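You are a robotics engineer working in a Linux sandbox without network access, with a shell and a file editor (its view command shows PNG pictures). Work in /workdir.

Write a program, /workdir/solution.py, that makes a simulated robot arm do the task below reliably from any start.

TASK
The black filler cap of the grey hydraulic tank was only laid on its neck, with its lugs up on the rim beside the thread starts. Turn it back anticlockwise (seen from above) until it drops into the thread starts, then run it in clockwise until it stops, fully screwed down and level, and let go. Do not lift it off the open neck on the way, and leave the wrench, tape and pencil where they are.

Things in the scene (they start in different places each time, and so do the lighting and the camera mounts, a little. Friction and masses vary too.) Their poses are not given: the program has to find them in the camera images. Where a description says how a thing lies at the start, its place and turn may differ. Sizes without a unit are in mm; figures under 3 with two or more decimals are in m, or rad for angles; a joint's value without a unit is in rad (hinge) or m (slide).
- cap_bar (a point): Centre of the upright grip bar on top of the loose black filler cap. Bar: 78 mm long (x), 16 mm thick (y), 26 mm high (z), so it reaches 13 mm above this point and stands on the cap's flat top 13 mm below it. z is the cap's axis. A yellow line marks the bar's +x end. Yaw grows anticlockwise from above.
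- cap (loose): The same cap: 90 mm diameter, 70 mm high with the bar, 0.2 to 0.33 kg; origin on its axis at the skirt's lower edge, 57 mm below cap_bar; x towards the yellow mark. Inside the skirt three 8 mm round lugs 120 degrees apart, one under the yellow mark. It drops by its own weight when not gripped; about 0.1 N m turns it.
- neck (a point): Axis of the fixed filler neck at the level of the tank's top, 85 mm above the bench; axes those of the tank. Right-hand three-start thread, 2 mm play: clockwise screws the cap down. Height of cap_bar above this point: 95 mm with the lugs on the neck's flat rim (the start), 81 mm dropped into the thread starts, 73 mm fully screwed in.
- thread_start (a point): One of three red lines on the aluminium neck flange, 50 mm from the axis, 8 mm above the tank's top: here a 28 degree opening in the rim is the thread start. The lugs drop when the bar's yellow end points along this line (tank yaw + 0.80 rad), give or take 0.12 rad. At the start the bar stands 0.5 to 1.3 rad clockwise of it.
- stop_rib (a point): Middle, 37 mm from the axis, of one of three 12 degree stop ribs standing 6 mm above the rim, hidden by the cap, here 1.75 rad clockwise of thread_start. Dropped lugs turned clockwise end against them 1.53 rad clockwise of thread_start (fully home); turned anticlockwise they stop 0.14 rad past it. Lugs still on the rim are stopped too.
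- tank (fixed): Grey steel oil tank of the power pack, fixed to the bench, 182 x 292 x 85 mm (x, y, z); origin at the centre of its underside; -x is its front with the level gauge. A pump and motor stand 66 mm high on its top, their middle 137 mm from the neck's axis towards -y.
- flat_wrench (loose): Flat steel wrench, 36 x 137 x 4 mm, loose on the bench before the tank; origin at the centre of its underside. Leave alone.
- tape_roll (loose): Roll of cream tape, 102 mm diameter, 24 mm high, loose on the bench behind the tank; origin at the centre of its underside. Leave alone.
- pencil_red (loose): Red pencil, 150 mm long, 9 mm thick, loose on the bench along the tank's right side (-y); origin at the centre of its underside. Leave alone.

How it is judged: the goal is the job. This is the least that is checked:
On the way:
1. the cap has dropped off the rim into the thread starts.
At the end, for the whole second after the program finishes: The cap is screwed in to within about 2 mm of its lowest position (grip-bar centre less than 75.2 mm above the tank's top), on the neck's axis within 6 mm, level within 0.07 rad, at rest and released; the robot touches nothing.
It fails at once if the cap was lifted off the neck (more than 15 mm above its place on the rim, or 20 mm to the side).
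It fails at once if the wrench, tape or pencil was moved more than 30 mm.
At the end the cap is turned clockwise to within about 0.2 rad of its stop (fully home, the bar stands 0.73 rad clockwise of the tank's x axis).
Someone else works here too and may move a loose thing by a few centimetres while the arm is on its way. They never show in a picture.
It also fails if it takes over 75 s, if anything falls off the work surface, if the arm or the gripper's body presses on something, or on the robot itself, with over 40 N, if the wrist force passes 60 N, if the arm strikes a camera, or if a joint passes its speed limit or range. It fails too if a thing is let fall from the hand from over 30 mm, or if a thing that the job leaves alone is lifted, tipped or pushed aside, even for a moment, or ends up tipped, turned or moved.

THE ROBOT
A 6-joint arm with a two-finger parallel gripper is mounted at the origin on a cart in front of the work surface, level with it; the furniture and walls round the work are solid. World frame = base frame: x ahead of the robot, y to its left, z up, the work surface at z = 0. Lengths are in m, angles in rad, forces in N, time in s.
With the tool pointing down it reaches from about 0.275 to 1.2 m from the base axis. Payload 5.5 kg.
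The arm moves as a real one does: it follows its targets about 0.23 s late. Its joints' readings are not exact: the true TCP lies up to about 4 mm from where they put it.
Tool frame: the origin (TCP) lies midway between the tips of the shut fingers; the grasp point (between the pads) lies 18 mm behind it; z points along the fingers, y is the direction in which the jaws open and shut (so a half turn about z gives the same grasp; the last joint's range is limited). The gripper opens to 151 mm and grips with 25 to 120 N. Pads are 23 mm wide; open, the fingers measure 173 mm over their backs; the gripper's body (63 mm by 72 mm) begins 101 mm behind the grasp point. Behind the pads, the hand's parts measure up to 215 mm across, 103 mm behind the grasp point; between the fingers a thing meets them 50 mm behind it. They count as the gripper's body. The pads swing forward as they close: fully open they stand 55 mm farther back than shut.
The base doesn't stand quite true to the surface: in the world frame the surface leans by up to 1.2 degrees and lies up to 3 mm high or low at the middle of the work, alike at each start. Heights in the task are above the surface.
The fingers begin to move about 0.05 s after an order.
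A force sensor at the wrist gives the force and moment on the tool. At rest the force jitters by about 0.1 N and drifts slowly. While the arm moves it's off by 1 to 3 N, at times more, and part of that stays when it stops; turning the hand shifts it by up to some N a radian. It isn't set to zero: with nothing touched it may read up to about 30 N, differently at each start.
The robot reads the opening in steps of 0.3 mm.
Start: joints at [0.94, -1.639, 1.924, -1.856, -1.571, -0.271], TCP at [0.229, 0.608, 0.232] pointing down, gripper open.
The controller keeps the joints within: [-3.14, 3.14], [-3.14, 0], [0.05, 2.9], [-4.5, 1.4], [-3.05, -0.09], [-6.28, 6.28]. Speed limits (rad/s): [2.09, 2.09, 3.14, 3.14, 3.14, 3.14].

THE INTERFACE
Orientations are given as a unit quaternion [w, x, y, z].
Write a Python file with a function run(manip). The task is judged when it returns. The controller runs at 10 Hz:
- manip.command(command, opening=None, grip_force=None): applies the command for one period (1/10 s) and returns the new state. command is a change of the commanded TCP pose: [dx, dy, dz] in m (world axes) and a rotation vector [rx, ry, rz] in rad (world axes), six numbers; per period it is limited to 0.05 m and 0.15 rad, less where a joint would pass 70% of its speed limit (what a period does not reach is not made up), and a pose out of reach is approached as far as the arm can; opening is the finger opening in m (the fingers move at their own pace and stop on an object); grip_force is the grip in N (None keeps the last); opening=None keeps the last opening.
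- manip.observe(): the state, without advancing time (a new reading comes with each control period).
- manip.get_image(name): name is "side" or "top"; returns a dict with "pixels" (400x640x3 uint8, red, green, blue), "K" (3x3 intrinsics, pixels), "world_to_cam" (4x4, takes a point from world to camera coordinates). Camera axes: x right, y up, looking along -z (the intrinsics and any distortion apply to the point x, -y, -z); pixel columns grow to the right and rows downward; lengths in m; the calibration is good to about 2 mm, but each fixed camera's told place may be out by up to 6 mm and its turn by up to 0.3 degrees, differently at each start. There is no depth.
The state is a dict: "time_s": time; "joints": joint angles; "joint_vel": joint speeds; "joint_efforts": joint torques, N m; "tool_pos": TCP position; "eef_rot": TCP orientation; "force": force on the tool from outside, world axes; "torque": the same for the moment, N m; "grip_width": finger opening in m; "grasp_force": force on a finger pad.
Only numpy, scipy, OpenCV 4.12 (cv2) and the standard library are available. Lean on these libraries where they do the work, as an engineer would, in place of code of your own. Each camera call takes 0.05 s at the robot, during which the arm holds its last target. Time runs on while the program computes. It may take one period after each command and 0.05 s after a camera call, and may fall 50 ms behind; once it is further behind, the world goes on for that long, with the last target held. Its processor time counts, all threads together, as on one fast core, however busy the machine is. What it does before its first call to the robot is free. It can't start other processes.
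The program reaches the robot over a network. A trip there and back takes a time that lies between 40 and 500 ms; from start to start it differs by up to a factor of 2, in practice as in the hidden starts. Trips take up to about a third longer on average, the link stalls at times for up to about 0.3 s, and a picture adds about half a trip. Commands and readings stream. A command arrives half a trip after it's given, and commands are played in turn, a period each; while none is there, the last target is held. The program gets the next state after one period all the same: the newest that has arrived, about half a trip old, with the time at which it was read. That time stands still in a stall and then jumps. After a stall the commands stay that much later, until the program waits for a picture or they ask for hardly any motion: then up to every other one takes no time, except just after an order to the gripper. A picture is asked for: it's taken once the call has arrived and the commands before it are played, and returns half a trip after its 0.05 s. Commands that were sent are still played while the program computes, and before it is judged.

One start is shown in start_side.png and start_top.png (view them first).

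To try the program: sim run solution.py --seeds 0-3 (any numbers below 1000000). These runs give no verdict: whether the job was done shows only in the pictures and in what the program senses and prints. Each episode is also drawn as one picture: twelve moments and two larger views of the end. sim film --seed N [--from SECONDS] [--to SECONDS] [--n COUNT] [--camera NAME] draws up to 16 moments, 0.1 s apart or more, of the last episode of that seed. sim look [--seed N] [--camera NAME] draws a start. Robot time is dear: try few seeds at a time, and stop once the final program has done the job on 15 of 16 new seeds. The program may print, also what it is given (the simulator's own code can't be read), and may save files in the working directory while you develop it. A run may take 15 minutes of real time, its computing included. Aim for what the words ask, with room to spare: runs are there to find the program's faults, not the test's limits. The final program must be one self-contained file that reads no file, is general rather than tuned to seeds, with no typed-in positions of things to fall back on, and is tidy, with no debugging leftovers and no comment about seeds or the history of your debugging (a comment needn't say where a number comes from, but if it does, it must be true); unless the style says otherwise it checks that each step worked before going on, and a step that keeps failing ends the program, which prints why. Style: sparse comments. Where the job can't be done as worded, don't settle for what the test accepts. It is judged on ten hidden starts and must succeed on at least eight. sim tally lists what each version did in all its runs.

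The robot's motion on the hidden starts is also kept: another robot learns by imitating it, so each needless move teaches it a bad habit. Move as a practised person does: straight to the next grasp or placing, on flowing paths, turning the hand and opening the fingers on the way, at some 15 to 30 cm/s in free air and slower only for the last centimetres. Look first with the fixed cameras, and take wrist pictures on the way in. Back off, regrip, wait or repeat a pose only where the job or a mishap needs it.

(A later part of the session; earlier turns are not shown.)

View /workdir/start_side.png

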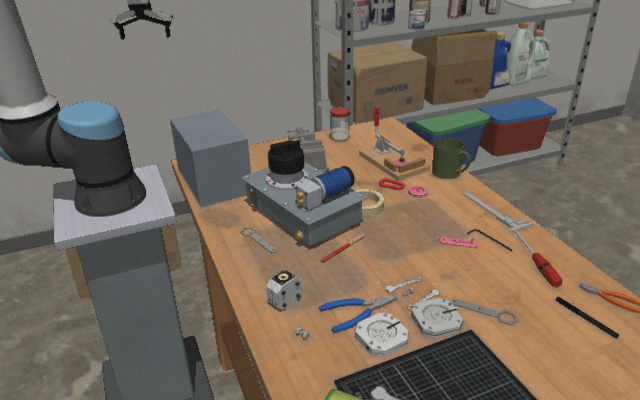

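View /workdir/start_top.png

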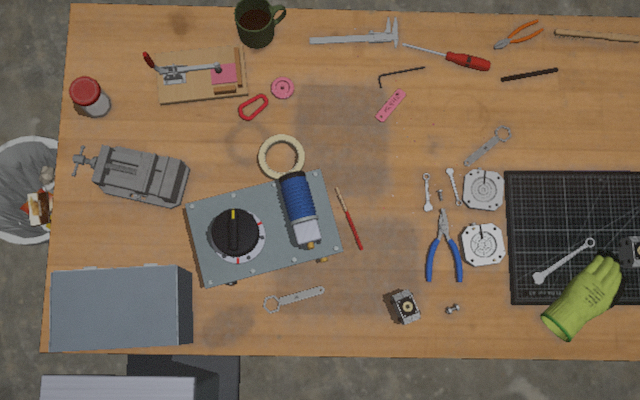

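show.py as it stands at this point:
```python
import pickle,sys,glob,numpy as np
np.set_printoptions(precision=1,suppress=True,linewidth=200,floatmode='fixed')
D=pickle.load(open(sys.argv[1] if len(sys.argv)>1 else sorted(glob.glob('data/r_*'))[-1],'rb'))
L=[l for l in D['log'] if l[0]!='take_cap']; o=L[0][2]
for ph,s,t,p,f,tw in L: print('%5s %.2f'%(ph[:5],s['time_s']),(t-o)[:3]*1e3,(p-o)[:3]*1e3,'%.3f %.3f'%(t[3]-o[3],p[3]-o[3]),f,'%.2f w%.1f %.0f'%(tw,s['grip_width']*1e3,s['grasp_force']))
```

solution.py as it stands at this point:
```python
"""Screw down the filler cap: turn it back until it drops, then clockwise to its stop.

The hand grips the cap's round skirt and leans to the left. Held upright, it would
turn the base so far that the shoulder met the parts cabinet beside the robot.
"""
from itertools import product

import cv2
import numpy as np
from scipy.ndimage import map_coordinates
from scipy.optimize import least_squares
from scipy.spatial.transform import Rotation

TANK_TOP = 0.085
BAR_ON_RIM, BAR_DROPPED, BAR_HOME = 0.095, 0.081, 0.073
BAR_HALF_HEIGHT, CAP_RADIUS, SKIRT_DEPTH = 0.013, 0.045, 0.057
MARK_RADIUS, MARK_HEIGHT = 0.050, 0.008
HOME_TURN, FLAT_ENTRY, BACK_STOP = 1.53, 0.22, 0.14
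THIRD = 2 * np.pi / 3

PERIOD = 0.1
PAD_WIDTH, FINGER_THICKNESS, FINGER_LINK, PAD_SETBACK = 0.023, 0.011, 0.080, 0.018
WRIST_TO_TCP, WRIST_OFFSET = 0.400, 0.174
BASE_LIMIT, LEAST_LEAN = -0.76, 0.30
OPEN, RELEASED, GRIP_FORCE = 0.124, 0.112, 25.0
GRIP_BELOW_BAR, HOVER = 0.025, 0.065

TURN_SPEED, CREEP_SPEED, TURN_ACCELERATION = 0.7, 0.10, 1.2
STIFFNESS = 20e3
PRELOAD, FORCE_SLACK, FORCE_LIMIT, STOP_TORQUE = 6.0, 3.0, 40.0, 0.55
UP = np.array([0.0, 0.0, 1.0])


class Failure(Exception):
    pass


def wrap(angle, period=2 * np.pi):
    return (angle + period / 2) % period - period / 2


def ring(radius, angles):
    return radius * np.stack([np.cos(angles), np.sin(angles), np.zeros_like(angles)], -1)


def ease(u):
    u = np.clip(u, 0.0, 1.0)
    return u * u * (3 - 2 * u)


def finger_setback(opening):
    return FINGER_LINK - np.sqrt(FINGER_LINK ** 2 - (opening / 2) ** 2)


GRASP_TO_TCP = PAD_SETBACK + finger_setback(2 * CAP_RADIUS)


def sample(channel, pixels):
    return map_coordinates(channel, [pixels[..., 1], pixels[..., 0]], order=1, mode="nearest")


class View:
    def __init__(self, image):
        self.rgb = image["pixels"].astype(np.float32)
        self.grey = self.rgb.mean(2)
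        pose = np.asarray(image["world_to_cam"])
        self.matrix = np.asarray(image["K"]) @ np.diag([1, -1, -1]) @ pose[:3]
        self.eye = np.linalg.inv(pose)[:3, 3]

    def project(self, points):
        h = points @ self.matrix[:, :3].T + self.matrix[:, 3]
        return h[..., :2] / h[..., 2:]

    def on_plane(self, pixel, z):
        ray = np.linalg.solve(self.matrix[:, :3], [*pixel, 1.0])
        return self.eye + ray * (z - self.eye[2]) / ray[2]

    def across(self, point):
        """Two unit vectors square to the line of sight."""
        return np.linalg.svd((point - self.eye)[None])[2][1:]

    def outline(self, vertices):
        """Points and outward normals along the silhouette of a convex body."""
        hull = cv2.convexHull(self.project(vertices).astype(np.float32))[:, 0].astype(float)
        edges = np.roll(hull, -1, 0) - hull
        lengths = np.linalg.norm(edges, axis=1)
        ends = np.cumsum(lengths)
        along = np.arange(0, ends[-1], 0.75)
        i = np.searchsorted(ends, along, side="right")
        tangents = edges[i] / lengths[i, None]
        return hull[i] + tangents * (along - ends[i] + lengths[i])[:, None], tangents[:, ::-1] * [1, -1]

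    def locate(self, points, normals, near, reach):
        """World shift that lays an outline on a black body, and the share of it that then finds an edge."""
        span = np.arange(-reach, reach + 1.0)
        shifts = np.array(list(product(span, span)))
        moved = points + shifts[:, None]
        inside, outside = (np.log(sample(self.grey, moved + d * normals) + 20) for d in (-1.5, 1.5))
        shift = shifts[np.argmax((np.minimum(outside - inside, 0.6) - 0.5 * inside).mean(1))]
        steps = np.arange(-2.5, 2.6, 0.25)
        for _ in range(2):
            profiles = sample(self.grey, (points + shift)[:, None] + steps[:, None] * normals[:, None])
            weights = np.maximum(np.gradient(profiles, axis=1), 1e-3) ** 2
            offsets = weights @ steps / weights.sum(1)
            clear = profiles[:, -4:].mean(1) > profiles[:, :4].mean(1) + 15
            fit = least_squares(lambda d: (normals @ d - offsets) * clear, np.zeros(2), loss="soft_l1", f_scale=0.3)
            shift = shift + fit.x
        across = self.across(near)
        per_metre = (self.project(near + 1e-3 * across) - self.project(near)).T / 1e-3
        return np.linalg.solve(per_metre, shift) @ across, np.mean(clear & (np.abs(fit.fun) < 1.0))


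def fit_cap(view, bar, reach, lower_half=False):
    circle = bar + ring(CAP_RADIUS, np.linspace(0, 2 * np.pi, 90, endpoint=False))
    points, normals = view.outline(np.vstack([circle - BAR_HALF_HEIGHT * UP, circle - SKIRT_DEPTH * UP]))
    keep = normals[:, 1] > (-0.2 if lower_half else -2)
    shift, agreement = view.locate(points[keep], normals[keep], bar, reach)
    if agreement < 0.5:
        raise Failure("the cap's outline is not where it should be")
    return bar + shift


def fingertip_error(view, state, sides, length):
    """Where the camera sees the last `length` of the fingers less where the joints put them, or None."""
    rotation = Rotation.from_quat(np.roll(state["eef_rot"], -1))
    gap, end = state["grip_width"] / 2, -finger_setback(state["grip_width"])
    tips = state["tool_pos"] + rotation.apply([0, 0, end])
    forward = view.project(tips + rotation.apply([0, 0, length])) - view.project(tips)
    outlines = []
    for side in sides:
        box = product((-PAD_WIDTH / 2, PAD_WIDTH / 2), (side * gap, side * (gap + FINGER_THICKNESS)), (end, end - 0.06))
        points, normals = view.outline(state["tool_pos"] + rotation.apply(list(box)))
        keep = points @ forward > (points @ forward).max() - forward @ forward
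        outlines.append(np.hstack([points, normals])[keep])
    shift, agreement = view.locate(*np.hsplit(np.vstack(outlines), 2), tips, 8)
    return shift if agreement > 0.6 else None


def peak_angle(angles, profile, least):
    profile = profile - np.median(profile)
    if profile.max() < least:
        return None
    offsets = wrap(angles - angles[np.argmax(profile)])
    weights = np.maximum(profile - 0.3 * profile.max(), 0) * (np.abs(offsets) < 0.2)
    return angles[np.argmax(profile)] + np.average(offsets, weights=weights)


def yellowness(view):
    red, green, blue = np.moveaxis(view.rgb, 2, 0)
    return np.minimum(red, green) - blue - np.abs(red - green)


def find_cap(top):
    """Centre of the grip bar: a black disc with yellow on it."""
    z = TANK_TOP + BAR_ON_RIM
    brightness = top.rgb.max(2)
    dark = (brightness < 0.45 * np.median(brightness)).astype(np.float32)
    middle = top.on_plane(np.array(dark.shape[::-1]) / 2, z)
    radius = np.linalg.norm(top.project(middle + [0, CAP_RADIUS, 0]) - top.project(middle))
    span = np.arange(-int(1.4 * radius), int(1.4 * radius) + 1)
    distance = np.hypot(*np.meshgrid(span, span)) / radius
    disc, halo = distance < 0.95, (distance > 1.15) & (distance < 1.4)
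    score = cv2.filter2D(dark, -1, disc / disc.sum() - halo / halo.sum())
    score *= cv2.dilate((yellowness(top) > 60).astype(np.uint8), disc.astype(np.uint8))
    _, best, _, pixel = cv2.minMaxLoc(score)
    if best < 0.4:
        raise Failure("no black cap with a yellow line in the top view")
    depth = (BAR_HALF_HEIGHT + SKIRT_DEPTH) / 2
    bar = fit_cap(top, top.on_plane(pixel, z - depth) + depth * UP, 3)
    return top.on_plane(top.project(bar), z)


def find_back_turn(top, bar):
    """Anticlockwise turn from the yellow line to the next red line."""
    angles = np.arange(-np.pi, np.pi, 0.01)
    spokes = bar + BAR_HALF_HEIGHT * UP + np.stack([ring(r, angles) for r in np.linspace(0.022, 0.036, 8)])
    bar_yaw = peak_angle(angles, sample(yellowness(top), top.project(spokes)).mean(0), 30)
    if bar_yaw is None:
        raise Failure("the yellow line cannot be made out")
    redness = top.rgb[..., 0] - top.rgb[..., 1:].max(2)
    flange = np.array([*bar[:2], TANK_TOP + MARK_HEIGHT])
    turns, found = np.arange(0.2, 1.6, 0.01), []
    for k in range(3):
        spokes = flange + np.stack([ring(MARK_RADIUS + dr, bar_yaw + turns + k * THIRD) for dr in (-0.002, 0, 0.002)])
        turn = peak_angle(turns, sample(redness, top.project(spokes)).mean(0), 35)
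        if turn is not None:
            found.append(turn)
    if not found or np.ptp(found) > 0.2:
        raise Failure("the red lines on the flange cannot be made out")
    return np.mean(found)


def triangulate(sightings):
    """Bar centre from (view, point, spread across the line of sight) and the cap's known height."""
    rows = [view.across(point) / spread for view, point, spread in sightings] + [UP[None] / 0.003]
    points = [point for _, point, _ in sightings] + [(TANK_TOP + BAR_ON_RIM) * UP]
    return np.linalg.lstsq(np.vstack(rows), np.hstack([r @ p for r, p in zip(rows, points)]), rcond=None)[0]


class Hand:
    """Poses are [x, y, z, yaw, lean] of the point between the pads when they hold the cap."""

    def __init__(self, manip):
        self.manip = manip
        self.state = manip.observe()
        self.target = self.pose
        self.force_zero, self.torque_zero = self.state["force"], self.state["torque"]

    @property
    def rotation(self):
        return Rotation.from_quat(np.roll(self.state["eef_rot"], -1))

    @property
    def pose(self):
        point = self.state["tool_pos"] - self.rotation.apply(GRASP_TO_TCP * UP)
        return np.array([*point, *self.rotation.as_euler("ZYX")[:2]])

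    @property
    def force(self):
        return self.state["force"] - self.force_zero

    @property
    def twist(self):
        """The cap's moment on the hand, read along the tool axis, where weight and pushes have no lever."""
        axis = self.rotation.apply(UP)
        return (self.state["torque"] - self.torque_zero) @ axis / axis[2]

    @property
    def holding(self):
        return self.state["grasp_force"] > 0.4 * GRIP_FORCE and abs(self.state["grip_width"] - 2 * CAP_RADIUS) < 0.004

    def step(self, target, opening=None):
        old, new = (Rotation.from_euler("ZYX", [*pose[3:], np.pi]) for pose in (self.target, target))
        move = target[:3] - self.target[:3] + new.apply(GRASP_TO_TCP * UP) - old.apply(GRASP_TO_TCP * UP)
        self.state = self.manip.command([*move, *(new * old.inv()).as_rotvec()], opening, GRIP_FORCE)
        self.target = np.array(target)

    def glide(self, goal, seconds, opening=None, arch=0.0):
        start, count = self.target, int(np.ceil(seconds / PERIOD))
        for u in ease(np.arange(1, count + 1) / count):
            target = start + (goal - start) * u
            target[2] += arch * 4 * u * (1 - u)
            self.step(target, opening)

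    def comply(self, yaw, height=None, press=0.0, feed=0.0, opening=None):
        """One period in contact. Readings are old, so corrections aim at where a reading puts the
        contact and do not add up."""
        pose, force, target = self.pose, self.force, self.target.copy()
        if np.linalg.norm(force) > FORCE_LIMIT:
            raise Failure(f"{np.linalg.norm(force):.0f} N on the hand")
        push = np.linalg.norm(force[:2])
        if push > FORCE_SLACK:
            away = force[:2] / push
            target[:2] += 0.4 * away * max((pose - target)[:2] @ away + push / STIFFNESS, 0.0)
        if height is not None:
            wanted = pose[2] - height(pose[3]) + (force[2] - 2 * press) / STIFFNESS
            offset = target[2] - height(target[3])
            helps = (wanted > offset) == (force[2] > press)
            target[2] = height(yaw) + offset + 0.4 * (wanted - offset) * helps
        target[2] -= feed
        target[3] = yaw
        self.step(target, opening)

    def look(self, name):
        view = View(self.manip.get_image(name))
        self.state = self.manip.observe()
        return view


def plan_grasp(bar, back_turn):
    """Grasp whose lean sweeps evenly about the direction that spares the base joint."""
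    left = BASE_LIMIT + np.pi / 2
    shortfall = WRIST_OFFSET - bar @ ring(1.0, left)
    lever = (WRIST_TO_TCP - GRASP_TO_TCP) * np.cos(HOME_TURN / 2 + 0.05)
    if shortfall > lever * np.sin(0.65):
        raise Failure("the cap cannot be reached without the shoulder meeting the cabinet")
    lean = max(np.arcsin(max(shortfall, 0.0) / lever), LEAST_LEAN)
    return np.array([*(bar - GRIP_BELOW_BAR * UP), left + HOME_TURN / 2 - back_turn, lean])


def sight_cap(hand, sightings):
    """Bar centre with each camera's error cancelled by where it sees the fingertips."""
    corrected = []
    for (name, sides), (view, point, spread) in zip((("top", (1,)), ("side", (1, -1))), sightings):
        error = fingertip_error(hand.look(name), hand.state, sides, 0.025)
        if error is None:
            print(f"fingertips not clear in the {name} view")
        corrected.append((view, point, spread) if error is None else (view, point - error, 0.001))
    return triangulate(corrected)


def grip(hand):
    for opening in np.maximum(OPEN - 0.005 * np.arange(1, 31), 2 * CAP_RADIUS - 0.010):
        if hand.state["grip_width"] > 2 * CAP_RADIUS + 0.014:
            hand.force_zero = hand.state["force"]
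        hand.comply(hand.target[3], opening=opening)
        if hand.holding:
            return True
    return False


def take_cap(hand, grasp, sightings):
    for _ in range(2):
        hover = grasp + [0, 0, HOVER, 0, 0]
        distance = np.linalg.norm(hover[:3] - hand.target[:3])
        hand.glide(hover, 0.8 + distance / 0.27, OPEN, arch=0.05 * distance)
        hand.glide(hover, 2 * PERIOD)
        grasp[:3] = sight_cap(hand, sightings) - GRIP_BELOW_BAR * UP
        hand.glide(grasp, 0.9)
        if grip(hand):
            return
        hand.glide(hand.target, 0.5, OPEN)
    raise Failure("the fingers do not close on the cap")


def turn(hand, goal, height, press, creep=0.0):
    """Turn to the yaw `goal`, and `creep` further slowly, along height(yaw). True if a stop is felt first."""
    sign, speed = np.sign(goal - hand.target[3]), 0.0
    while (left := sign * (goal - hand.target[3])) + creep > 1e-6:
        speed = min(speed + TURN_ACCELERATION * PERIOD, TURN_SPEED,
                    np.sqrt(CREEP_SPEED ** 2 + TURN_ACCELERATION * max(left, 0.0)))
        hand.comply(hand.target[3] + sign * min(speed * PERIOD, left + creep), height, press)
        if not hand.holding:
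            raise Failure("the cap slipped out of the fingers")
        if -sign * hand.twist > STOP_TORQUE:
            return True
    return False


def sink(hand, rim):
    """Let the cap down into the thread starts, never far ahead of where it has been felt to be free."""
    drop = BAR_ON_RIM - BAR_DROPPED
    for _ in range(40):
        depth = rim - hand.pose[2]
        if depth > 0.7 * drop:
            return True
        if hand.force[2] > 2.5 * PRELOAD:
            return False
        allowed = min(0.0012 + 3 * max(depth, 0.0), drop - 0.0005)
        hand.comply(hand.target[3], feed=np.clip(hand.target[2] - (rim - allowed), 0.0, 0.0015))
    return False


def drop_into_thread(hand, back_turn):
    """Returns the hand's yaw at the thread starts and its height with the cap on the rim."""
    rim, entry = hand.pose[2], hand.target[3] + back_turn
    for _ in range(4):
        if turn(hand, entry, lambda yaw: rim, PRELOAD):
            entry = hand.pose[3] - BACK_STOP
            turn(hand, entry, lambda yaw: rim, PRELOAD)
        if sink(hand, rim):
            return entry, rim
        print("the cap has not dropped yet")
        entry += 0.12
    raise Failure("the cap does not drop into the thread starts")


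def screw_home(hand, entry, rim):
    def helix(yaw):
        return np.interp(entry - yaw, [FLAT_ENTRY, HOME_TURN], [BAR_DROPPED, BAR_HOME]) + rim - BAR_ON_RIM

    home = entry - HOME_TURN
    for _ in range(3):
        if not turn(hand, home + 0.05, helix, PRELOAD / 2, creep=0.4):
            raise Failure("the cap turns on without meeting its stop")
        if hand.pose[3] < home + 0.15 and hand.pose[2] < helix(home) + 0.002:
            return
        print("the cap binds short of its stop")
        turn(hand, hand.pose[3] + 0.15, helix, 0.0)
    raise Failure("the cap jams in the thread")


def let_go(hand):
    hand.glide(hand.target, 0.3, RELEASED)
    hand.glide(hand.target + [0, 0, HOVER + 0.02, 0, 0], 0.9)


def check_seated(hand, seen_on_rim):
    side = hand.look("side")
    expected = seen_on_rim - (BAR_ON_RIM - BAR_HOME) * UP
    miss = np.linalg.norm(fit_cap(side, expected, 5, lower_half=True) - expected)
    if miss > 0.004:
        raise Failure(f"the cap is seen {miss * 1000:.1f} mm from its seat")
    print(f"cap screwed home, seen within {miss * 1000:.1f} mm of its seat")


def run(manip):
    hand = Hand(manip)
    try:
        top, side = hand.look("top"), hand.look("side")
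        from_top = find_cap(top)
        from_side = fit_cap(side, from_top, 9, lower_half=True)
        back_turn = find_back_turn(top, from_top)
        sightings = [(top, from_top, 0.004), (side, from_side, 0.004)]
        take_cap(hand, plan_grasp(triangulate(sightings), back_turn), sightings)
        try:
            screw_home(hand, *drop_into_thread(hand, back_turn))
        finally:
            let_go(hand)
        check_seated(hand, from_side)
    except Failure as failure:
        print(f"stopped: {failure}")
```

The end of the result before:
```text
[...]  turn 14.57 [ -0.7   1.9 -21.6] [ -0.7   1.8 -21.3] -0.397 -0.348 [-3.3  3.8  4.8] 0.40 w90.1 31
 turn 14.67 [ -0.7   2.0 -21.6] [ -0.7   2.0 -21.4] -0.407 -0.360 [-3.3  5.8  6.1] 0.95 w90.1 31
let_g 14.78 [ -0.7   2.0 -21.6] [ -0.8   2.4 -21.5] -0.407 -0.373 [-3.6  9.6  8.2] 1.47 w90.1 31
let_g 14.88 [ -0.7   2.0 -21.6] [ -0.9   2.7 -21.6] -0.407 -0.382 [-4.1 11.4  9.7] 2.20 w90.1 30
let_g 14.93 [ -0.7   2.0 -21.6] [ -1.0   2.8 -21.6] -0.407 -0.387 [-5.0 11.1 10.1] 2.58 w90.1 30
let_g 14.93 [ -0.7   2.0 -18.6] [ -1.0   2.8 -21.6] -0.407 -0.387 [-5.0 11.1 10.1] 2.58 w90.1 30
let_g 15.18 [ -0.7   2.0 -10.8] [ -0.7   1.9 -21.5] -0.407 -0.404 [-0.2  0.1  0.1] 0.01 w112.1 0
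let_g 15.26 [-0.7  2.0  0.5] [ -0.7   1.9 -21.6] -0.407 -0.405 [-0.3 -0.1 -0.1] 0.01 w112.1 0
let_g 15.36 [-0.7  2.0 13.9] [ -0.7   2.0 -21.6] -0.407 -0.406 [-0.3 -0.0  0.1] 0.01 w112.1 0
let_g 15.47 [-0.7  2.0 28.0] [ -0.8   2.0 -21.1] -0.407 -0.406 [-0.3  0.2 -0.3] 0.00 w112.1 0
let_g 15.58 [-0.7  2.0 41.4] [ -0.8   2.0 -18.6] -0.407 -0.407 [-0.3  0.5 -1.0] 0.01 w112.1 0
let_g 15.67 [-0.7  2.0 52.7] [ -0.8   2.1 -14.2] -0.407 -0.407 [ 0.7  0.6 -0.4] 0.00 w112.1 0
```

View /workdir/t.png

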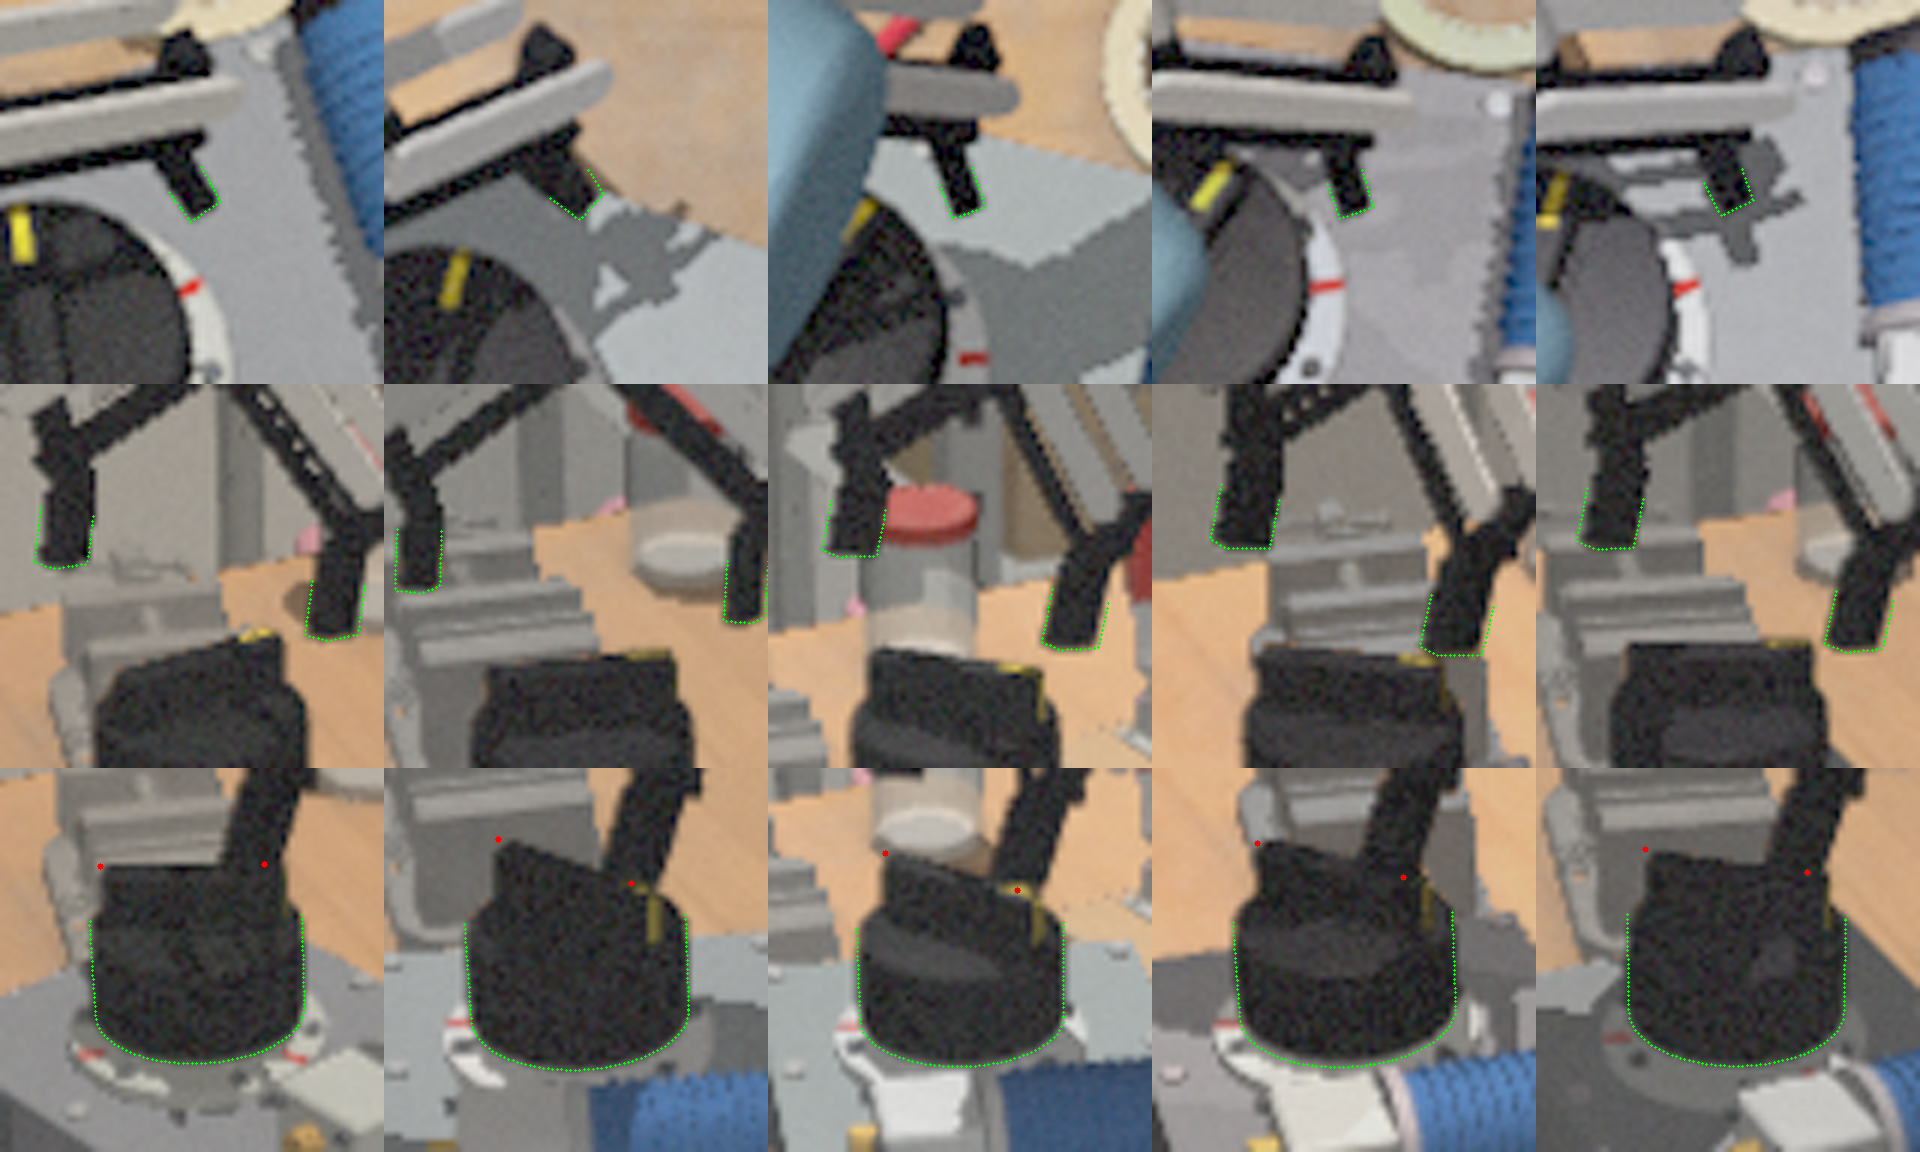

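```bash
cd /workdir; cat > v10.py <<'E'
import pickle,glob,sys
import solution as S
from solution import *
np.set_printoptions(precision=1,suppress=True,floatmode='fixed')
for f in sorted(glob.glob('data/r_*')):
    D=pickle.load(open(f,'rb'));I=D['im']; V=[View(i[1]) for i in I]; st=I[3][2]
    R=Rotation.from_quat(np.roll(st['eef_rot'],-1))
    a=fingertip_error(V[3],st,(1,),.025); b=fingertip_error(V[3],st,(-1,),.025)
    y=R.apply([0,1,0]); A=V[3].across(st['tool_pos']); yp=A@y
    bt=find_cap(V[0]); bs=fit_cap(V[1],bt,9,True)
    et=fingertip_error(V[2],I[2][2],(1,),.025); es=fingertip_error(V[3],st,(1,-1),.025)
    h=np.cross(V[3].eye-bs,UP);h/=np.linalg.norm(h)
    L=[l for l in D['log'] if l[0] in('turn','sink')]
    P=np.array([l[3][:2] for l in L]);g=[l for l in D['log'] if l[0]=='grip']
    G=np.array([l[4] for l in g])
    print('gap err/side %.2f'%((A@(a-b))@yp/(yp@yp)*500),'top-side horiz %.2f'%(((bt-et)-(bs-es))@h*1e3),'h.y %.2f'%(h@y),'mean shift',(P.mean(0)-g[0][2][:2])*1e3,'end',(P[-1]-g[0][2][:2])*1e3,'jaw',y[:2],'gripF',G[-1],L[0][4])
    # measured silhouette width vs model
    for v,s_,sd in ((V[2],I[2][2],1),(V[3],st,1),(V[3],st,-1)):
        gap,end=s_['grip_width']/2,-finger_setback(s_['grip_width'])
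        e=fingertip_error(v,s_,(sd,),.025)
        box=product((-.0115,.0115),(sd*gap,sd*(gap+.011)),(end,end-.06)); p,n=v.outline(s_['tool_pos']+e+R.apply(list(box)))
        tips=s_['tool_pos']+R.apply([0,0,end]); fw=v.project(tips+R.apply([0,0,.025]))-v.project(tips); k=p@fw>(p@fw).max()-fw@fw; p,n=p[k],n[k]
        stp=np.arange(-2.5,2.6,.25); pr=sample(v.grey,p[:,None]+stp[:,None]*n[:,None]); w=np.maximum(np.gradient(pr,axis=1),1e-3)**2; o=w@stp/w.sum(1)
        print('   side edges px %.2f'%np.median(o[abs(n@fw)/np.linalg.norm(fw)<.3]),end='')
    print()
E
python3 v10.py
```

```text
gap err/side -1.20 top-side horiz -0.77 h.y -0.81 mean shift [0.1 0.1] end [-0.2  1.1] jaw [ 0.6 -0.8] gripF [ 0.8 -0.7  4.4] [ 0.8 -0.7  4.8]
   side edges px -0.30   side edges px -0.08   side edges px -0.30
gap err/side -0.46 top-side horiz -0.33 h.y -0.95 mean shift [ 0.0 -0.1] end [-0.3  0.2] jaw [ 0.8 -0.6] gripF [ 0.6 -1.0  3.9] [ 0.2 -0.3  4.0]
   side edges px 0.28   side edges px -0.19   side edges px -0.01
gap err/side -1.21 top-side horiz -1.63 h.y -0.69 mean shift [-0.0  0.6] end [-0.6  1.3] jaw [ 0.3 -0.9] gripF [-2.1  5.1  8.6] [-2.2  4.8  8.1]
   side edges px -0.34   side edges px -0.28   side edges px -0.27
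gap err/side -1.35 top-side horiz -1.45 h.y -0.60 mean shift [ 0.2 -0.0] end [0.1 0.6] jaw [ 0.3 -1.0] gripF [0.0 0.8 5.0] [-0.1  0.6  5.1]
   side edges px -0.30   side edges px -0.24   side edges px -0.22
gap err/side -1.22 top-side horiz -0.38 h.y -0.74 mean shift [0.1 0.9] end [-0.7  2.0] jaw [ 0.4 -0.9] gripF [-5.4 19.1 27.2] [-4.5 11.5 14.8]
   side edges px 0.07   side edges px -0.25   side edges px -0.29
```

```bash
cd /workdir; python3 - <<'E'
s=open('solution.py').read()
def rep(a,b):
    global s
    assert s.count(a)==1,a
    s=s.replace(a,b)
rep("0.023, 0.011, 0.080","0.023, 0.0086, 0.080")
rep("0.025, 0.065","0.025, 0.070")
rep("6.0, 3.0, 40.0, 0.55","6.0, 3.0, 45.0, 0.6")
rep('''def grip(hand):
    for opening in np.maximum(OPEN - 0.005 * np.arange(1, 31), 2 * CAP_RADIUS - 0.010):
        if''','''def grip(hand):
    opening = OPEN
    for _ in range(30):
        opening -= 0.007 if opening > 2 * CAP_RADIUS + 0.008 else 0.002
        if''')
rep('''def take_cap(hand, grasp, sightings):
    for _ in range(2):
        hover = grasp + [0, 0, HOVER, 0, 0]
        distance = np.linalg.norm(hover[:3] - hand.target[:3])
        hand.glide(hover, 0.8 + distance / 0.27, OPEN, arch=0.05 * distance)
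        hand.glide(hover, 2 * PERIOD)
        grasp[:3] = sight_cap(hand, sightings) - GRIP_BELOW_BAR * UP
        hand.glide(grasp, 0.9)
        if grip(hand):
            return
        hand.glide(hand.target, 0.5, OPEN)
''','''def move_above(hand, grasp):
    hover = grasp + [0, 0, HOVER, 0, 0]
    distance = np.linalg.norm(hover[:3] - hand.target[:3])
    hand.glide(hover, 0.8 + distance / 0.27, OPEN, arch=0.05 * distance)
    hand.glide(hover, 2 * PERIOD)
    if np.linalg.norm(hand.pose[:3] - hover[:3]) > 0.08:
        raise Failure("the hand has not arrived above the cap")


def take_cap(hand, grasp, sightings):
    for attempt in range(2):
        if attempt:
            hand.glide(hand.target, 0.5, OPEN)
            move_above(hand, grasp)
        grasp[:3] = sight_cap(hand, sightings) - GRIP_BELOW_BAR * UP
        hand.glide(grasp, 0.9)
        if grip(hand):
            return
''')
rep('''    if np.linalg.norm(hand.pose[:3] - hover[:3]) > 0.08:
        raise Failure("the hand has not arrived above the cap")
''','')
rep('''        take_cap(hand, plan_grasp(triangulate(sightings), back_turn), sightings)
        try:
''','''        grasp = plan_grasp(triangulate(sightings), back_turn)
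        move_above(hand, grasp)
        try:
            take_cap(hand, grasp, sightings)
''')
rep('''        corrected.append((view, point, spread) if error is None else (view, point - error, 0.001))
    return triangulate(corrected)
''','''        corrected.append((view, point, spread) if error is None else (view, point - error, 0.001))
    bar = triangulate(corrected)
    if all(np.linalg.norm(view.across(point) @ (point - bar)) < 2.5 * spread for view, point, spread in corrected):
        return bar
    print("the views disagree: the top view's fingertip is left out")
    return triangulate([sightings[0], corrected[1]])
''')
rep('''        opening -= 0.007 if opening > 2 * CAP_RADIUS + 0.008 else 0.002
''','''        opening = max(opening - (0.007 if opening > 2 * CAP_RADIUS + 0.008 else 0.002), 2 * CAP_RADIUS - 0.010)
''')
rep('''        if hand.holding:
            return True
''','''        if hand.holding:
            hand.step(hand.target, 2 * CAP_RADIUS - 0.010)
            return True
''')
rep('''            hand.step(hand.target, 2 * CAP_RADIUS - 0.010)
''','')
rep("2 * CAP_RADIUS - 0.010)","CLAMPED)")
rep("OPEN, RELEASED, GRIP_FORCE = 0.124, 0.112, 25.0","OPEN, RELEASED, CLAMPED, GRIP_FORCE = 0.124, 0.112, 0.080, 25.0")
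open('solution.py','w').write(s)
E
python3 v10.py | grep gap | cut -c1-50
sed -i "s/if l\[0\]!='take_cap'/if l[0] not in('take_cap','move_above')/" show.py
cat solution.py tail.py > dbg.py
# fault injections
for k in A B C; do cp solution.py f$k.py; done
echo '_fb=find_back_turn
def find_back_turn(*a): return _fb(*a)-0.25' >> fA.py
echo '_fb=find_back_turn
def find_back_turn(*a): return _fb(*a)+0.22' >> fB.py
echo '_fe=fingertip_error
def fingertip_error(v,s,sides,l): return None if len(sides)==1 else _fe(v,s,sides,l)' >> fC.py
for k in A B C; do cat tail.py >> f$k.py; done
sim run dbg.py --seeds 3; sim run fA.py --seeds 4; python3 show.py > A.txt; sim run fB.py --seeds 6;python3 show.py > B.txt; sim run fC.py --seeds 1;python3 show.py > C.txt
```

```text
gap err/side 0.20 top-side horiz -0.05 h.y -0.81 m
gap err/side 0.58 top-side horiz -0.59 h.y -0.95 m
gap err/side -0.06 top-side horiz -0.81 h.y -0.69 
gap err/side -0.07 top-side horiz -0.68 h.y -0.60 
gap err/side -0.04 top-side horiz 0.71 h.y -0.74 m
seed 3: ran (17.42 s, 0.06 s of it while the program computed)
  peaks (forces smoothed over 0.04 s; joint_speed as a share of its limit): {'wrist_N': 16.75, 'joint_speed': 0.35}
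  printed:
    bar [ 495.1 -331.2  179.7] [array([ 0.7, -0.9]), array([-1.3, -0.2])]
    tip err [ 1.8 -3.6  0.0]
    tip err [ 3.4 -3.3 -3.7]
    bar [ 492.5 -327.2  181.9] [array([ 0.1, -0.6]), array([-0.4,  0.5])]
    cap screwed home, seen within 0.1 mm of its seat
    data/r_1799223144088312784.pkl lean 0.30 q1min -0.750 back 1.135 home 1.485 dz 21.9 Fxy 6.8 Fz -2.2..7.6 twist_end 0.96 shift [-0.0  0.6]
seed 3 drawn, picture: /workdir/pics/film_14_3.png
1 run
seed 4: ran (19.51 s, 0.06 s of it while the program computed)
  peaks (forces smoothed over 0.04 s; joint_speed as a share of its limit): {'wrist_N': 18.97, 'joint_speed': 0.33}
  printed:
    bar [ 547.7 -298.1  179.4] [array([ 1.2, -1.4]), array([-2.0, -0.3])]
    tip err [-6.2  2.2 -1.1]
    tip err [-1.5 -1.1 -3.3]
    bar [ 551.2 -299.0  182.2] [array([-0.5,  0.7]), array([ 0.8, -0.1])]
    the cap has not dropped yet
    the cap has not dropped yet
    cap screwed home, seen within 0.7 mm of its seat
    data/r_1799223183473002735.pkl lean 0.30 q1min -0.670 back 1.121 home 1.495 dz 21.0 Fxy 9.4 Fz -7.7..18.7 twist_end 0.65 shift [-1.4  0.6]
seed 4 drawn, picture: /workdir/pics/film_15_4.png
1 run
seed 6: ran (19.2 s, 0.07 s of it while the program computed)
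  peaks (forces smoothed over 0.04 s; joint_speed as a share of its limit): {'wrist_N': 18.08, 'joint_speed': 0.35}
  printed:
    bar [ 505.9 -300.7  181.5] [array([-0.7, -2.1]), array([-0.3,  3.8])]
    tip err [1.4 0.7 0.4]
    tip err [ 4.7 -0.0  3.6]
    bar [ 502.2 -302.3  182.0] [array([-0.2,  0.0]), array([0.2, 0.2])]
    the cap has not dropped yet
    cap screwed home, seen within 0.7 mm of its seat
    data/r_1799223226901391127.pkl lean 0.30 q1min -0.740 back 1.238 home 1.688 dz 21.6 Fxy 10.5 Fz -8.3..16.2 twist_end 0.84 shift [-1.9  1.6]
seed 6 drawn, picture: /workdir/pics/film_16_6.png
1 run
seed 1: ran (18.1 s, 0.06 s of it while the program computed)
  peaks (forces smoothed over 0.04 s; joint_speed as a share of its limit): {'wrist_N': 14.84, 'joint_speed': 0.34}
  printed:
    bar [ 497.8 -271.4  178.2] [array([ 3.6, -4.0]), array([-5.9, -1.3])]
    tip err None
    fingertips not clear in the top view
    tip err [ 4.6 -3.6 -3.7]
    bar [ 497.4 -270.5  179.0] [array([ 2.7, -3.8]), array([-0.3,  0.0])]
    cap screwed home, seen within 0.5 mm of its seat
    data/r_1799223265402380695.pkl lean 0.30 q1min -0.688 back 0.988 home 1.533 dz 21.3 Fxy 9.9 Fz -3.3..14.9 twist_end 1.27 shift [ 1.2 -2.6]
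seed 1 drawn, picture: /workdir/pics/film_17_1.png
1 run
```

```bash
cd /workdir; sed -n 25,70p A.txt; echo; sed -n 25,75p B.txt; echo; sed -n 6,30p C.txt
```

```text
 turn 9.28 [ 0.0  0.0 -0.2] [ 0.3 -0.2  0.2] 0.829 0.631 [ 1.7 -0.2  2.9] -0.13 w89.8 29
 turn 9.38 [ 0.0  0.0 -0.3] [ 0.3 -0.2  0.2] 0.856 0.685 [0.8 0.1 4.1] -0.13 w89.8 29
 turn 9.47 [ 0.0  0.0 -0.3] [ 0.3 -0.2  0.2] 0.876 0.730 [1.5 0.2 4.6] -0.14 w89.8 29
 turn 9.59 [ 0.0  0.0 -0.3] [ 0.3 -0.2  0.1] 0.881 0.779 [ 0.6 -0.5  4.2] -0.13 w89.8 29
 sink 9.68 [ 0.0  0.0 -1.2] [ 0.3 -0.2  0.1] 0.881 0.809 [ 1.2 -0.5  4.2] -0.13 w89.8 29
 sink 9.77 [ 0.0  0.0 -1.2] [ 0.3 -0.2  0.1] 0.881 0.836 [ 0.8 -0.5  4.0] -0.14 w89.8 29
 sink 9.88 [ 0.0  0.0 -1.2] [ 0.3 -0.2  0.1] 0.881 0.859 [ 0.6 -0.7  4.0] -0.15 w89.8 29
 sink 9.97 [ 0.0  0.0 -1.2] [ 0.3 -0.3  0.0] 0.881 0.870 [ 0.3 -0.7  6.8] -0.14 w89.8 29
 sink 10.09 [ 0.0  0.0 -1.5] [ 0.5 -0.4 -0.0] 0.881 0.877 [-0.8  0.3  9.7] -0.13 w89.8 29
 sink 10.18 [ 0.0  0.0 -1.7] [ 0.5 -0.5 -0.1] 0.881 0.879 [-1.1  0.7 10.8] -0.12 w89.8 29
 sink 10.28 [ 0.0  0.0 -1.8] [ 0.5 -0.5 -0.1] 0.881 0.880 [-1.4  0.7 11.6] -0.11 w89.8 29
 sink 10.38 [ 0.0  0.0 -1.9] [ 0.6 -0.6 -0.1] 0.881 0.880 [-2.1  1.0 13.4] -0.06 w89.8 29
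 sink 10.48 [ 0.0  0.0 -2.0] [ 0.6 -0.7 -0.2] 0.881 0.881 [-2.5  1.2 15.0] -0.02 w89.8 29
 sink 10.58 [ 0.0  0.0 -2.1] [ 0.7 -0.7 -0.2] 0.881 0.881 [-2.6  1.4 16.1] -0.01 w89.8 29
 turn 10.68 [ 0.0  0.0 -1.3] [ 0.7 -0.8 -0.2] 0.893 0.881 [-2.6  1.3 16.9] 0.00 w89.8 30
 turn 10.78 [ 0.0  0.0 -0.8] [ 0.8 -0.8 -0.3] 0.917 0.881 [-3.3  1.6 18.2] -0.01 w89.8 30
 turn 10.88 [ 0.0  0.0 -0.5] [ 0.8 -0.9 -0.3] 0.950 0.881 [-3.6  1.9 18.7] -0.01 w89.8 30
 turn 10.98 [ 0.0  0.0 -0.3] [ 0.9 -0.8 -0.2] 0.977 0.885 [ 0.7  0.5 13.3] -0.16 w89.8 29
 turn 11.07 [ 0.0  0.0 -0.2] [ 0.9 -0.7 -0.1] 0.997 0.894 [ 1.9 -1.0  9.4] -0.15 w89.8 29
 turn 11.18 [ 0.0  0.0 -0.2] [ 0.6 -0.5 -0.0] 1.001 0.917 [ 1.1 -2.8  5.1] -0.17 w89.8 29
 sink 11.27 [ 0.0  0.0 -1.7] [ 0.4 -0.4 -0.0] 1.001 0.938 [ 0.8 -1.5  3.4] -0.15 w89.8 29
 sink 11.39 [ 0.0  0.0 -1.7] [ 0.1 -0.0 -0.3] 1.001 0.968 [-0.2 -0.2  0.1] -0.10 w89.8 30
 sink 11.47 [ 0.0  0.0 -2.6] [-0.1  0.1 -0.5] 1.001 0.982 [ 0.7 -0.2 -1.5] -0.08 w89.8 30
 sink 11.59 [ 0.0  0.0 -3.0] [-0.1  0.1 -0.9] 1.001 0.993 [ 0.3 -0.1 -0.5] -0.06 w89.8 30
 sink 11.69 [ 0.0  0.0 -4.4] [-0.0  0.1 -1.4] 1.001 0.998 [0.5 0.4 0.8] -0.02 w89.8 30
 sink 11.78 [ 0.0  0.0 -5.7] [ 0.1  0.1 -1.7] 1.001 0.999 [0.4 1.5 2.5] 0.02 w89.8 30
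 sink 11.88 [ 0.0  0.0 -6.6] [ 0.2  0.0 -2.1] 1.001 1.001 [-0.5  3.2  6.2] 0.14 w89.8 31
 sink 11.98 [-0.0  0.1 -7.8] [ 0.4 -0.0 -2.6] 1.001 1.001 [-1.4  5.5 11.7] 0.41 w89.8 31
 sink 12.09 [-0.0  0.1 -9.3] [ 0.7 -0.2 -3.3] 1.001 1.001 [-1.8  5.9 15.2] 0.79 w89.8 31
 turn 12.19 [-0.0  0.1 -6.8] [ 0.8 -0.3 -4.2] 1.013 1.001 [-0.5  3.2 13.1] 0.98 w89.8 30
 turn 12.28 [-0.0  0.1 -5.7] [ 0.8 -0.4 -5.1] 1.037 1.001 [ 0.0  0.6 10.1] 1.21 w89.8 30
 turn 12.39 [-0.0  0.1 -5.5] [ 0.3 -0.2 -7.1] 1.070 1.002 [ 1.7 -4.1 -0.3] 0.93 w89.8 30
 turn 12.48 [ 0.1 -0.1 -6.4] [ 0.1  0.1 -7.7] 1.097 1.006 [ 4.1 -5.4 -6.9] 0.36 w89.6 33
 turn 12.57 [ 0.1 -0.2 -7.3] [-0.0  0.2 -7.4] 1.117 1.016 [ 5.3 -3.5 -7.7] 0.08 w89.6 33
 turn 12.69 [ 0.1 -0.2 -7.7] [-0.0  0.3 -6.6] 1.121 1.040 [ 2.1 -1.1 -2.8] -0.05 w89.6 33
 sink 12.78 [ 0.1 -0.2 -9.2] [-0.1  0.2 -6.5] 1.121 1.063 [ 0.7 -1.1 -2.4] -0.08 w89.6 33
 sink 12.88 [  0.1  -0.2 -10.7] [-0.1  0.1 -6.8] 1.121 1.084 [ 0.6 -1.0 -2.3] -0.07 w89.6 33
 sink 12.96 [  0.1  -0.2 -12.2] [-0.1  0.1 -7.3] 1.121 1.100 [ 0.2 -1.1 -2.6] -0.08 w89.6 33
 sink 13.05 [  0.1  -0.2 -13.3] [-0.1  0.0 -7.9] 1.121 1.110 [ 0.3 -1.0 -2.1] -0.07 w89.6 33
 sink 13.18 [  0.1  -0.2 -13.3] [-0.1  0.0 -9.4] 1.121 1.117 [ 0.9 -1.0 -2.6] -0.08 w89.6 33
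 sink 13.25 [  0.1  -0.2 -13.3] [ -0.1   0.0 -10.2] 1.121 1.119 [ 0.5 -0.7 -2.5] -0.08 w89.6 33
 turn 13.38 [  0.1  -0.2 -13.3] [ -0.1   0.0 -12.0] 1.109 1.121 [ 0.1 -0.5 -2.6] -0.07 w89.6 33
 turn 13.47 [  0.1  -0.2 -13.3] [ -0.1   0.0 -12.8] 1.085 1.121 [ 0.4 -0.6 -0.9] -0.06 w89.6 34
 turn 13.59 [  0.1  -0.2 -13.3] [  0.1  -0.1 -13.0] 1.049 1.121 [-0.1 -0.2  1.2] -0.08 w89.6 34
 turn 13.65 [  0.1  -0.2 -13.3] [  0.2  -0.2 -13.1] 1.001 1.119 [ 0.5 -0.2  1.3] -0.05 w89.6 34
 turn 13.78 [  0.1  -0.2 -13.3] [  0.2  -0.3 -13.1] 0.941 1.105 [ 1.0 -1.1  1.0] -0.04 w89.6 34

 turn 9.14 [-0.2  0.7 -0.1] [0.1 0.5 0.2] 0.880 0.601 [0.7 1.8 4.3] -0.21 w89.6 29
 turn 9.23 [-0.2  0.7 -0.1] [0.1 0.5 0.2] 0.946 0.665 [0.7 0.2 3.5] -0.19 w89.6 29
 turn 9.34 [-0.2  0.7 -0.2] [0.1 0.5 0.2] 1.006 0.741 [1.3 1.1 2.9] -0.18 w89.6 29
 turn 9.44 [-0.2  0.7 -0.2] [0.0 0.5 0.1] 1.060 0.810 [0.2 1.2 0.4] -0.13 w89.6 30
 turn 9.53 [-0.2  0.7 -0.3] [-0.3  0.8 -0.4] 1.107 0.873 [-0.7  0.8 -2.2] -0.10 w89.6 31
 turn 9.63 [-0.2  0.7 -0.6] [-0.4  0.9 -0.5] 1.147 0.937 [-0.5  0.8 -2.9] -0.08 w89.6 31
 turn 9.73 [-0.2  0.7 -0.9] [-0.3  0.8 -0.5] 1.182 0.996 [-1.5  1.1 -3.0] -0.05 w89.6 31
 turn 9.80 [-0.2  0.7 -1.1] [-0.4  0.9 -0.6] 1.209 1.033 [-0.4  0.8 -2.1] -0.04 w89.6 31
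 turn 9.94 [-0.2  0.7 -1.2] [-0.4  0.9 -0.8] 1.230 1.101 [-1.2  1.2 -2.8] 0.00 w89.6 31
 turn 10.03 [-0.2  0.7 -1.3] [-0.4  0.9 -1.0] 1.237 1.135 [-0.6  0.7 -2.8] 0.00 w89.6 31
 sink 10.13 [-0.2  0.7 -2.8] [ 0.1  1.0 -1.0] 1.237 1.172 [ 6.1  6.0 -0.6] -1.89 w89.6 32
 sink 10.22 [ 0.0  0.9 -4.3] [ 0.2  0.7 -0.9] 1.237 1.195 [4.7 0.2 0.2] -2.57 w89.6 35
 sink 10.34 [ 0.2  0.9 -4.3] [ 0.2  0.3 -0.8] 1.237 1.217 [2.0 0.5 4.0] -3.17 w89.6 39
 sink 10.42 [ 0.2  0.9 -4.3] [ 0.2  0.1 -1.0] 1.237 1.225 [-2.8  6.8 13.4] -3.29 w89.6 41
 sink 10.48 [ 0.2  0.9 -4.7] [ 0.3  0.1 -1.4] 1.237 1.229 [-4.1  7.5 16.2] -3.39 w89.6 42
 turn 10.63 [ 0.2  0.9 -3.3] [ 0.4  0.1 -2.5] 1.249 1.233 [-5.7  6.5 16.1] -3.45 w89.6 42
 turn 10.73 [ 0.2  0.9 -2.9] [ 0.4  0.2 -3.0] 1.237 1.234 [-4.9  5.1 13.1] -3.31 w89.6 43
 turn 10.83 [ 0.2  0.9 -2.9] [ 0.4  0.2 -3.3] 1.213 1.234 [-5.7  5.3 14.1] -3.38 w89.6 43
 turn 10.94 [ 0.2  0.9 -2.9] [ 0.4  0.3 -3.4] 1.177 1.237 [-1.1  0.1  4.6] -3.49 w89.6 43
 turn 11.04 [ 0.2  0.9 -3.3] [ 0.3  0.4 -3.4] 1.143 1.239 [ 3.7 -5.8 -5.5] -3.31 w89.6 42
 turn 11.12 [ 0.4  0.6 -3.6] [ 0.2  0.5 -3.3] 1.117 1.235 [ 4.3 -6.8 -8.3] -2.40 w89.6 42
 turn 11.22 [ 0.5  0.5 -3.9] [ 0.2  0.6 -3.2] 1.097 1.220 [ 1.9 -4.7 -4.7] -0.52 w89.6 41
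 turn 11.33 [ 0.5  0.5 -3.9] [ 0.1  0.9 -3.2] 1.093 1.194 [-0.4  1.0 -2.7] 0.02 w89.6 41
 sink 11.42 [ 0.5  0.5 -5.4] [ 0.0  1.0 -3.5] 1.093 1.171 [-1.0  1.3 -2.8] 0.01 w89.6 41
 sink 11.53 [ 0.5  0.5 -6.9] [ 0.1  0.9 -3.8] 1.093 1.139 [-0.4  1.0 -2.3] 0.02 w89.6 41
 sink 11.64 [ 0.5  0.5 -8.4] [ 0.2  0.8 -4.0] 1.093 1.117 [-0.6  0.7 -2.6] 0.00 w89.6 41
 sink 11.73 [ 0.5  0.5 -9.9] [ 0.3  0.7 -4.3] 1.093 1.105 [-0.5  1.2 -2.6] 0.00 w89.6 41
 sink 11.82 [  0.5   0.5 -11.4] [ 0.3  0.7 -5.0] 1.093 1.099 [-0.5  0.7 -2.6] -0.02 w89.6 41
 sink 11.92 [  0.5   0.5 -12.9] [ 0.3  0.7 -6.2] 1.093 1.096 [-0.4  0.8 -2.4] 0.00 w89.6 41
 sink 12.04 [  0.5   0.5 -13.2] [ 0.3  0.7 -7.9] 1.093 1.094 [-1.0  1.0 -2.5] -0.00 w89.6 41
 sink 12.14 [  0.5   0.5 -13.2] [ 0.3  0.7 -9.3] 1.093 1.093 [-0.8  0.6 -2.6] -0.01 w89.6 41
 sink 12.21 [  0.5   0.5 -13.2] [  0.3   0.7 -10.3] 1.093 1.093 [-0.8  0.9 -2.3] -0.02 w89.6 41
 turn 12.22 [  0.5   0.5 -13.2] [  0.3   0.7 -10.5] 1.081 1.093 [-0.8  1.0 -2.6] -0.01 w89.6 41
 turn 12.43 [  0.5   0.5 -13.2] [  0.3   0.7 -12.8] 1.057 1.093 [-1.0  0.8 -1.2] -0.02 w89.6 41
 turn 12.54 [  0.5   0.5 -13.2] [  0.4   0.5 -13.0] 1.021 1.093 [-1.2  0.8  1.0] -0.02 w89.6 41
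 turn 12.62 [  0.5   0.5 -13.2] [  0.5   0.5 -13.0] 0.973 1.091 [-0.9  1.1  1.5] 0.01 w89.6 41
 turn 12.74 [  0.5   0.5 -13.2] [  0.5   0.5 -13.1] 0.913 1.081 [-1.5  1.1  1.7] 0.00 w89.6 41
 turn 12.84 [  0.5   0.5 -13.4] [  0.5   0.4 -13.1] 0.843 1.063 [-1.8  1.3  1.5] -0.01 w89.6 41
 turn 12.93 [  0.5   0.5 -13.9] [  0.5   0.4 -13.1] 0.773 1.040 [-1.6  1.2  2.2] 0.00 w89.6 41
 turn 13.00 [  0.5   0.5 -14.3] [  0.5   0.4 -13.1] 0.703 1.012 [-1.5  0.8  2.0] -0.01 w89.6 41
 turn 13.13 [  0.5   0.5 -14.8] [  0.5   0.4 -13.1] 0.633 0.946 [-0.1  1.5  2.8] -0.00 w89.6 41
 turn 13.24 [  0.5   0.5 -15.2] [  0.6   0.3 -13.2] 0.563 0.881 [-1.4  0.3  4.5] 0.02 w89.6 41
 turn 13.34 [  0.5   0.5 -15.6] [  0.6   0.1 -13.3] 0.493 0.815 [-2.5  0.1  5.7] 0.01 w89.6 41
 turn 13.43 [  0.5   0.5 -15.9] [  0.5   0.2 -13.8] 0.423 0.753 [-4.8  1.4  6.8] 0.02 w89.6 41
 turn 13.54 [  0.4   0.5 -16.3] [  0.3   0.2 -14.3] 0.353 0.678 [-6.5  1.8  8.7] 0.06 w89.6 42
 turn 13.63 [  0.3   0.5 -16.6] [  0.2   0.2 -14.6] 0.283 0.614 [-6.6  1.6  8.4] 0.01 w89.6 42
 turn 13.74 [  0.2   0.6 -17.0] [  0.1   0.2 -15.1] 0.213 0.539 [-6.7  1.0  8.5] -0.02 w89.6 42
 turn 13.84 [  0.0   0.6 -17.4] [  0.0   0.3 -15.5] 0.143 0.469 [-8.2  1.5  9.9] -0.02 w89.6 42
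 turn 13.93 [ -0.1   0.6 -17.8] [ -0.1   0.4 -15.9] 0.073 0.411 [-8.8  1.8  8.1] -0.03 w89.6 42
 turn 14.04 [ -0.2   0.6 -18.3] [ -0.2   0.4 -16.4] 0.003 0.329 [-9.0  0.4  8.9] -0.05 w89.6 41
 turn 14.13 [ -0.4   0.6 -18.7] [ -0.3   0.5 -16.8] -0.066 0.265 [-8.8  1.4  7.7] -0.14 w89.6 41

 grip 7.58 [0.0 0.0 0.0] [-0.0  0.0  1.0] 0.000 0.000 [-0.3  0.2 -0.3] -0.04 w103.1 0
 grip 7.69 [0.0 0.0 0.0] [ 0.1 -0.1  0.5] 0.000 -0.000 [ 0.4 -0.8  0.7] -0.04 w96.2 1
 grip 7.79 [0.0 0.0 0.0] [ 0.5 -0.5  0.7] 0.000 -0.000 [ 1.9 -2.8  3.3] -0.05 w94.1 2
 grip 7.89 [ 0.2 -0.3  0.0] [ 0.9 -1.0  1.1] 0.000 -0.001 [ 4.7 -6.0  5.3] -0.02 w92.2 4
 grip 7.98 [ 0.6 -0.7  0.0] [ 1.3 -1.3  1.5] 0.000 -0.001 [ 5.4 -6.3  9.4] -0.06 w90.6 21
 turn 8.07 [ 0.9 -1.1  0.6] [ 1.3 -1.3  1.6] 0.012 -0.001 [ 5.3 -5.6 10.6] -0.06 w90.4 26
 turn 8.18 [ 1.1 -1.4  0.9] [ 1.3 -1.4  1.6] 0.036 -0.001 [ 5.0 -4.9 11.2] -0.06 w90.4 26
 turn 8.29 [ 1.3 -1.5  1.2] [ 1.3 -1.5  1.6] 0.072 -0.001 [ 2.7 -2.6 13.7] -0.08 w90.4 26
 turn 8.38 [ 1.3 -1.6  1.4] [ 1.4 -1.6  1.6] 0.120 0.000 [ 0.8 -0.9 14.9] -0.16 w90.4 26
 turn 8.44 [ 1.3 -1.6  1.5] [ 1.4 -1.6  1.6] 0.180 0.004 [-0.1 -0.2 13.8] -0.20 w90.4 26
 turn 8.58 [ 1.3 -1.6  1.6] [ 1.5 -1.8  1.7] 0.250 0.023 [-0.6  0.2 10.2] -0.18 w90.4 26
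 turn 8.69 [ 1.3 -1.6  1.6] [ 1.6 -1.9  1.8] 0.320 0.053 [-0.6 -0.3  7.4] -0.17 w90.4 27
 turn 8.78 [ 1.3 -1.6  1.6] [ 1.6 -2.0  1.8] 0.390 0.088 [-0.1 -0.3  5.7] -0.14 w90.4 28
 turn 8.89 [ 1.3 -1.6  1.5] [ 1.6 -2.0  1.8] 0.460 0.141 [-0.6 -0.9  4.2] -0.16 w90.4 28
 turn 8.97 [ 1.3 -1.6  1.5] [ 1.6 -1.9  1.8] 0.530 0.191 [-0.7 -0.7  3.7] -0.13 w90.4 29
 turn 9.05 [ 1.3 -1.6  1.5] [ 1.6 -1.9  1.8] 0.600 0.239 [ 0.6 -0.3  3.1] -0.13 w90.4 29
 turn 9.17 [ 1.3 -1.6  1.4] [ 1.6 -1.8  1.8] 0.669 0.317 [ 0.0 -0.1  2.6] -0.11 w90.1 29
 turn 9.27 [ 1.3 -1.6  1.4] [ 1.5 -1.8  1.8] 0.731 0.386 [0.3 0.3 2.5] -0.12 w90.1 29
 turn 9.35 [ 1.3 -1.6  1.3] [ 1.5 -1.8  1.7] 0.788 0.443 [ 0.1 -0.5  2.4] -0.11 w90.1 29
 turn 9.49 [ 1.3 -1.6  1.3] [ 1.6 -1.8  1.7] 0.838 0.542 [0.4 0.6 1.7] -0.10 w90.1 29
 turn 9.59 [ 1.3 -1.6  1.3] [ 1.6 -1.8  1.7] 0.881 0.611 [0.6 0.6 3.0] -0.10 w90.1 29
 turn 9.68 [ 1.3 -1.6  1.3] [ 1.6 -1.8  1.7] 0.918 0.670 [ 1.3 -0.1  2.8] -0.08 w90.1 29
 turn 9.78 [ 1.3 -1.6  1.2] [ 1.6 -1.9  1.8] 0.948 0.726 [1.1 0.0 3.2] -0.08 w90.1 29
 turn 9.88 [ 1.3 -1.6  1.2] [ 1.4 -1.7  1.5] 0.972 0.786 [ 0.5  1.2 -0.6] -0.00 w90.1 30
 turn 9.97 [ 1.3 -1.6  1.1] [ 1.2 -1.4  1.0] 0.987 0.832 [ 0.4  1.5 -3.1] 0.00 w90.1 31
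```

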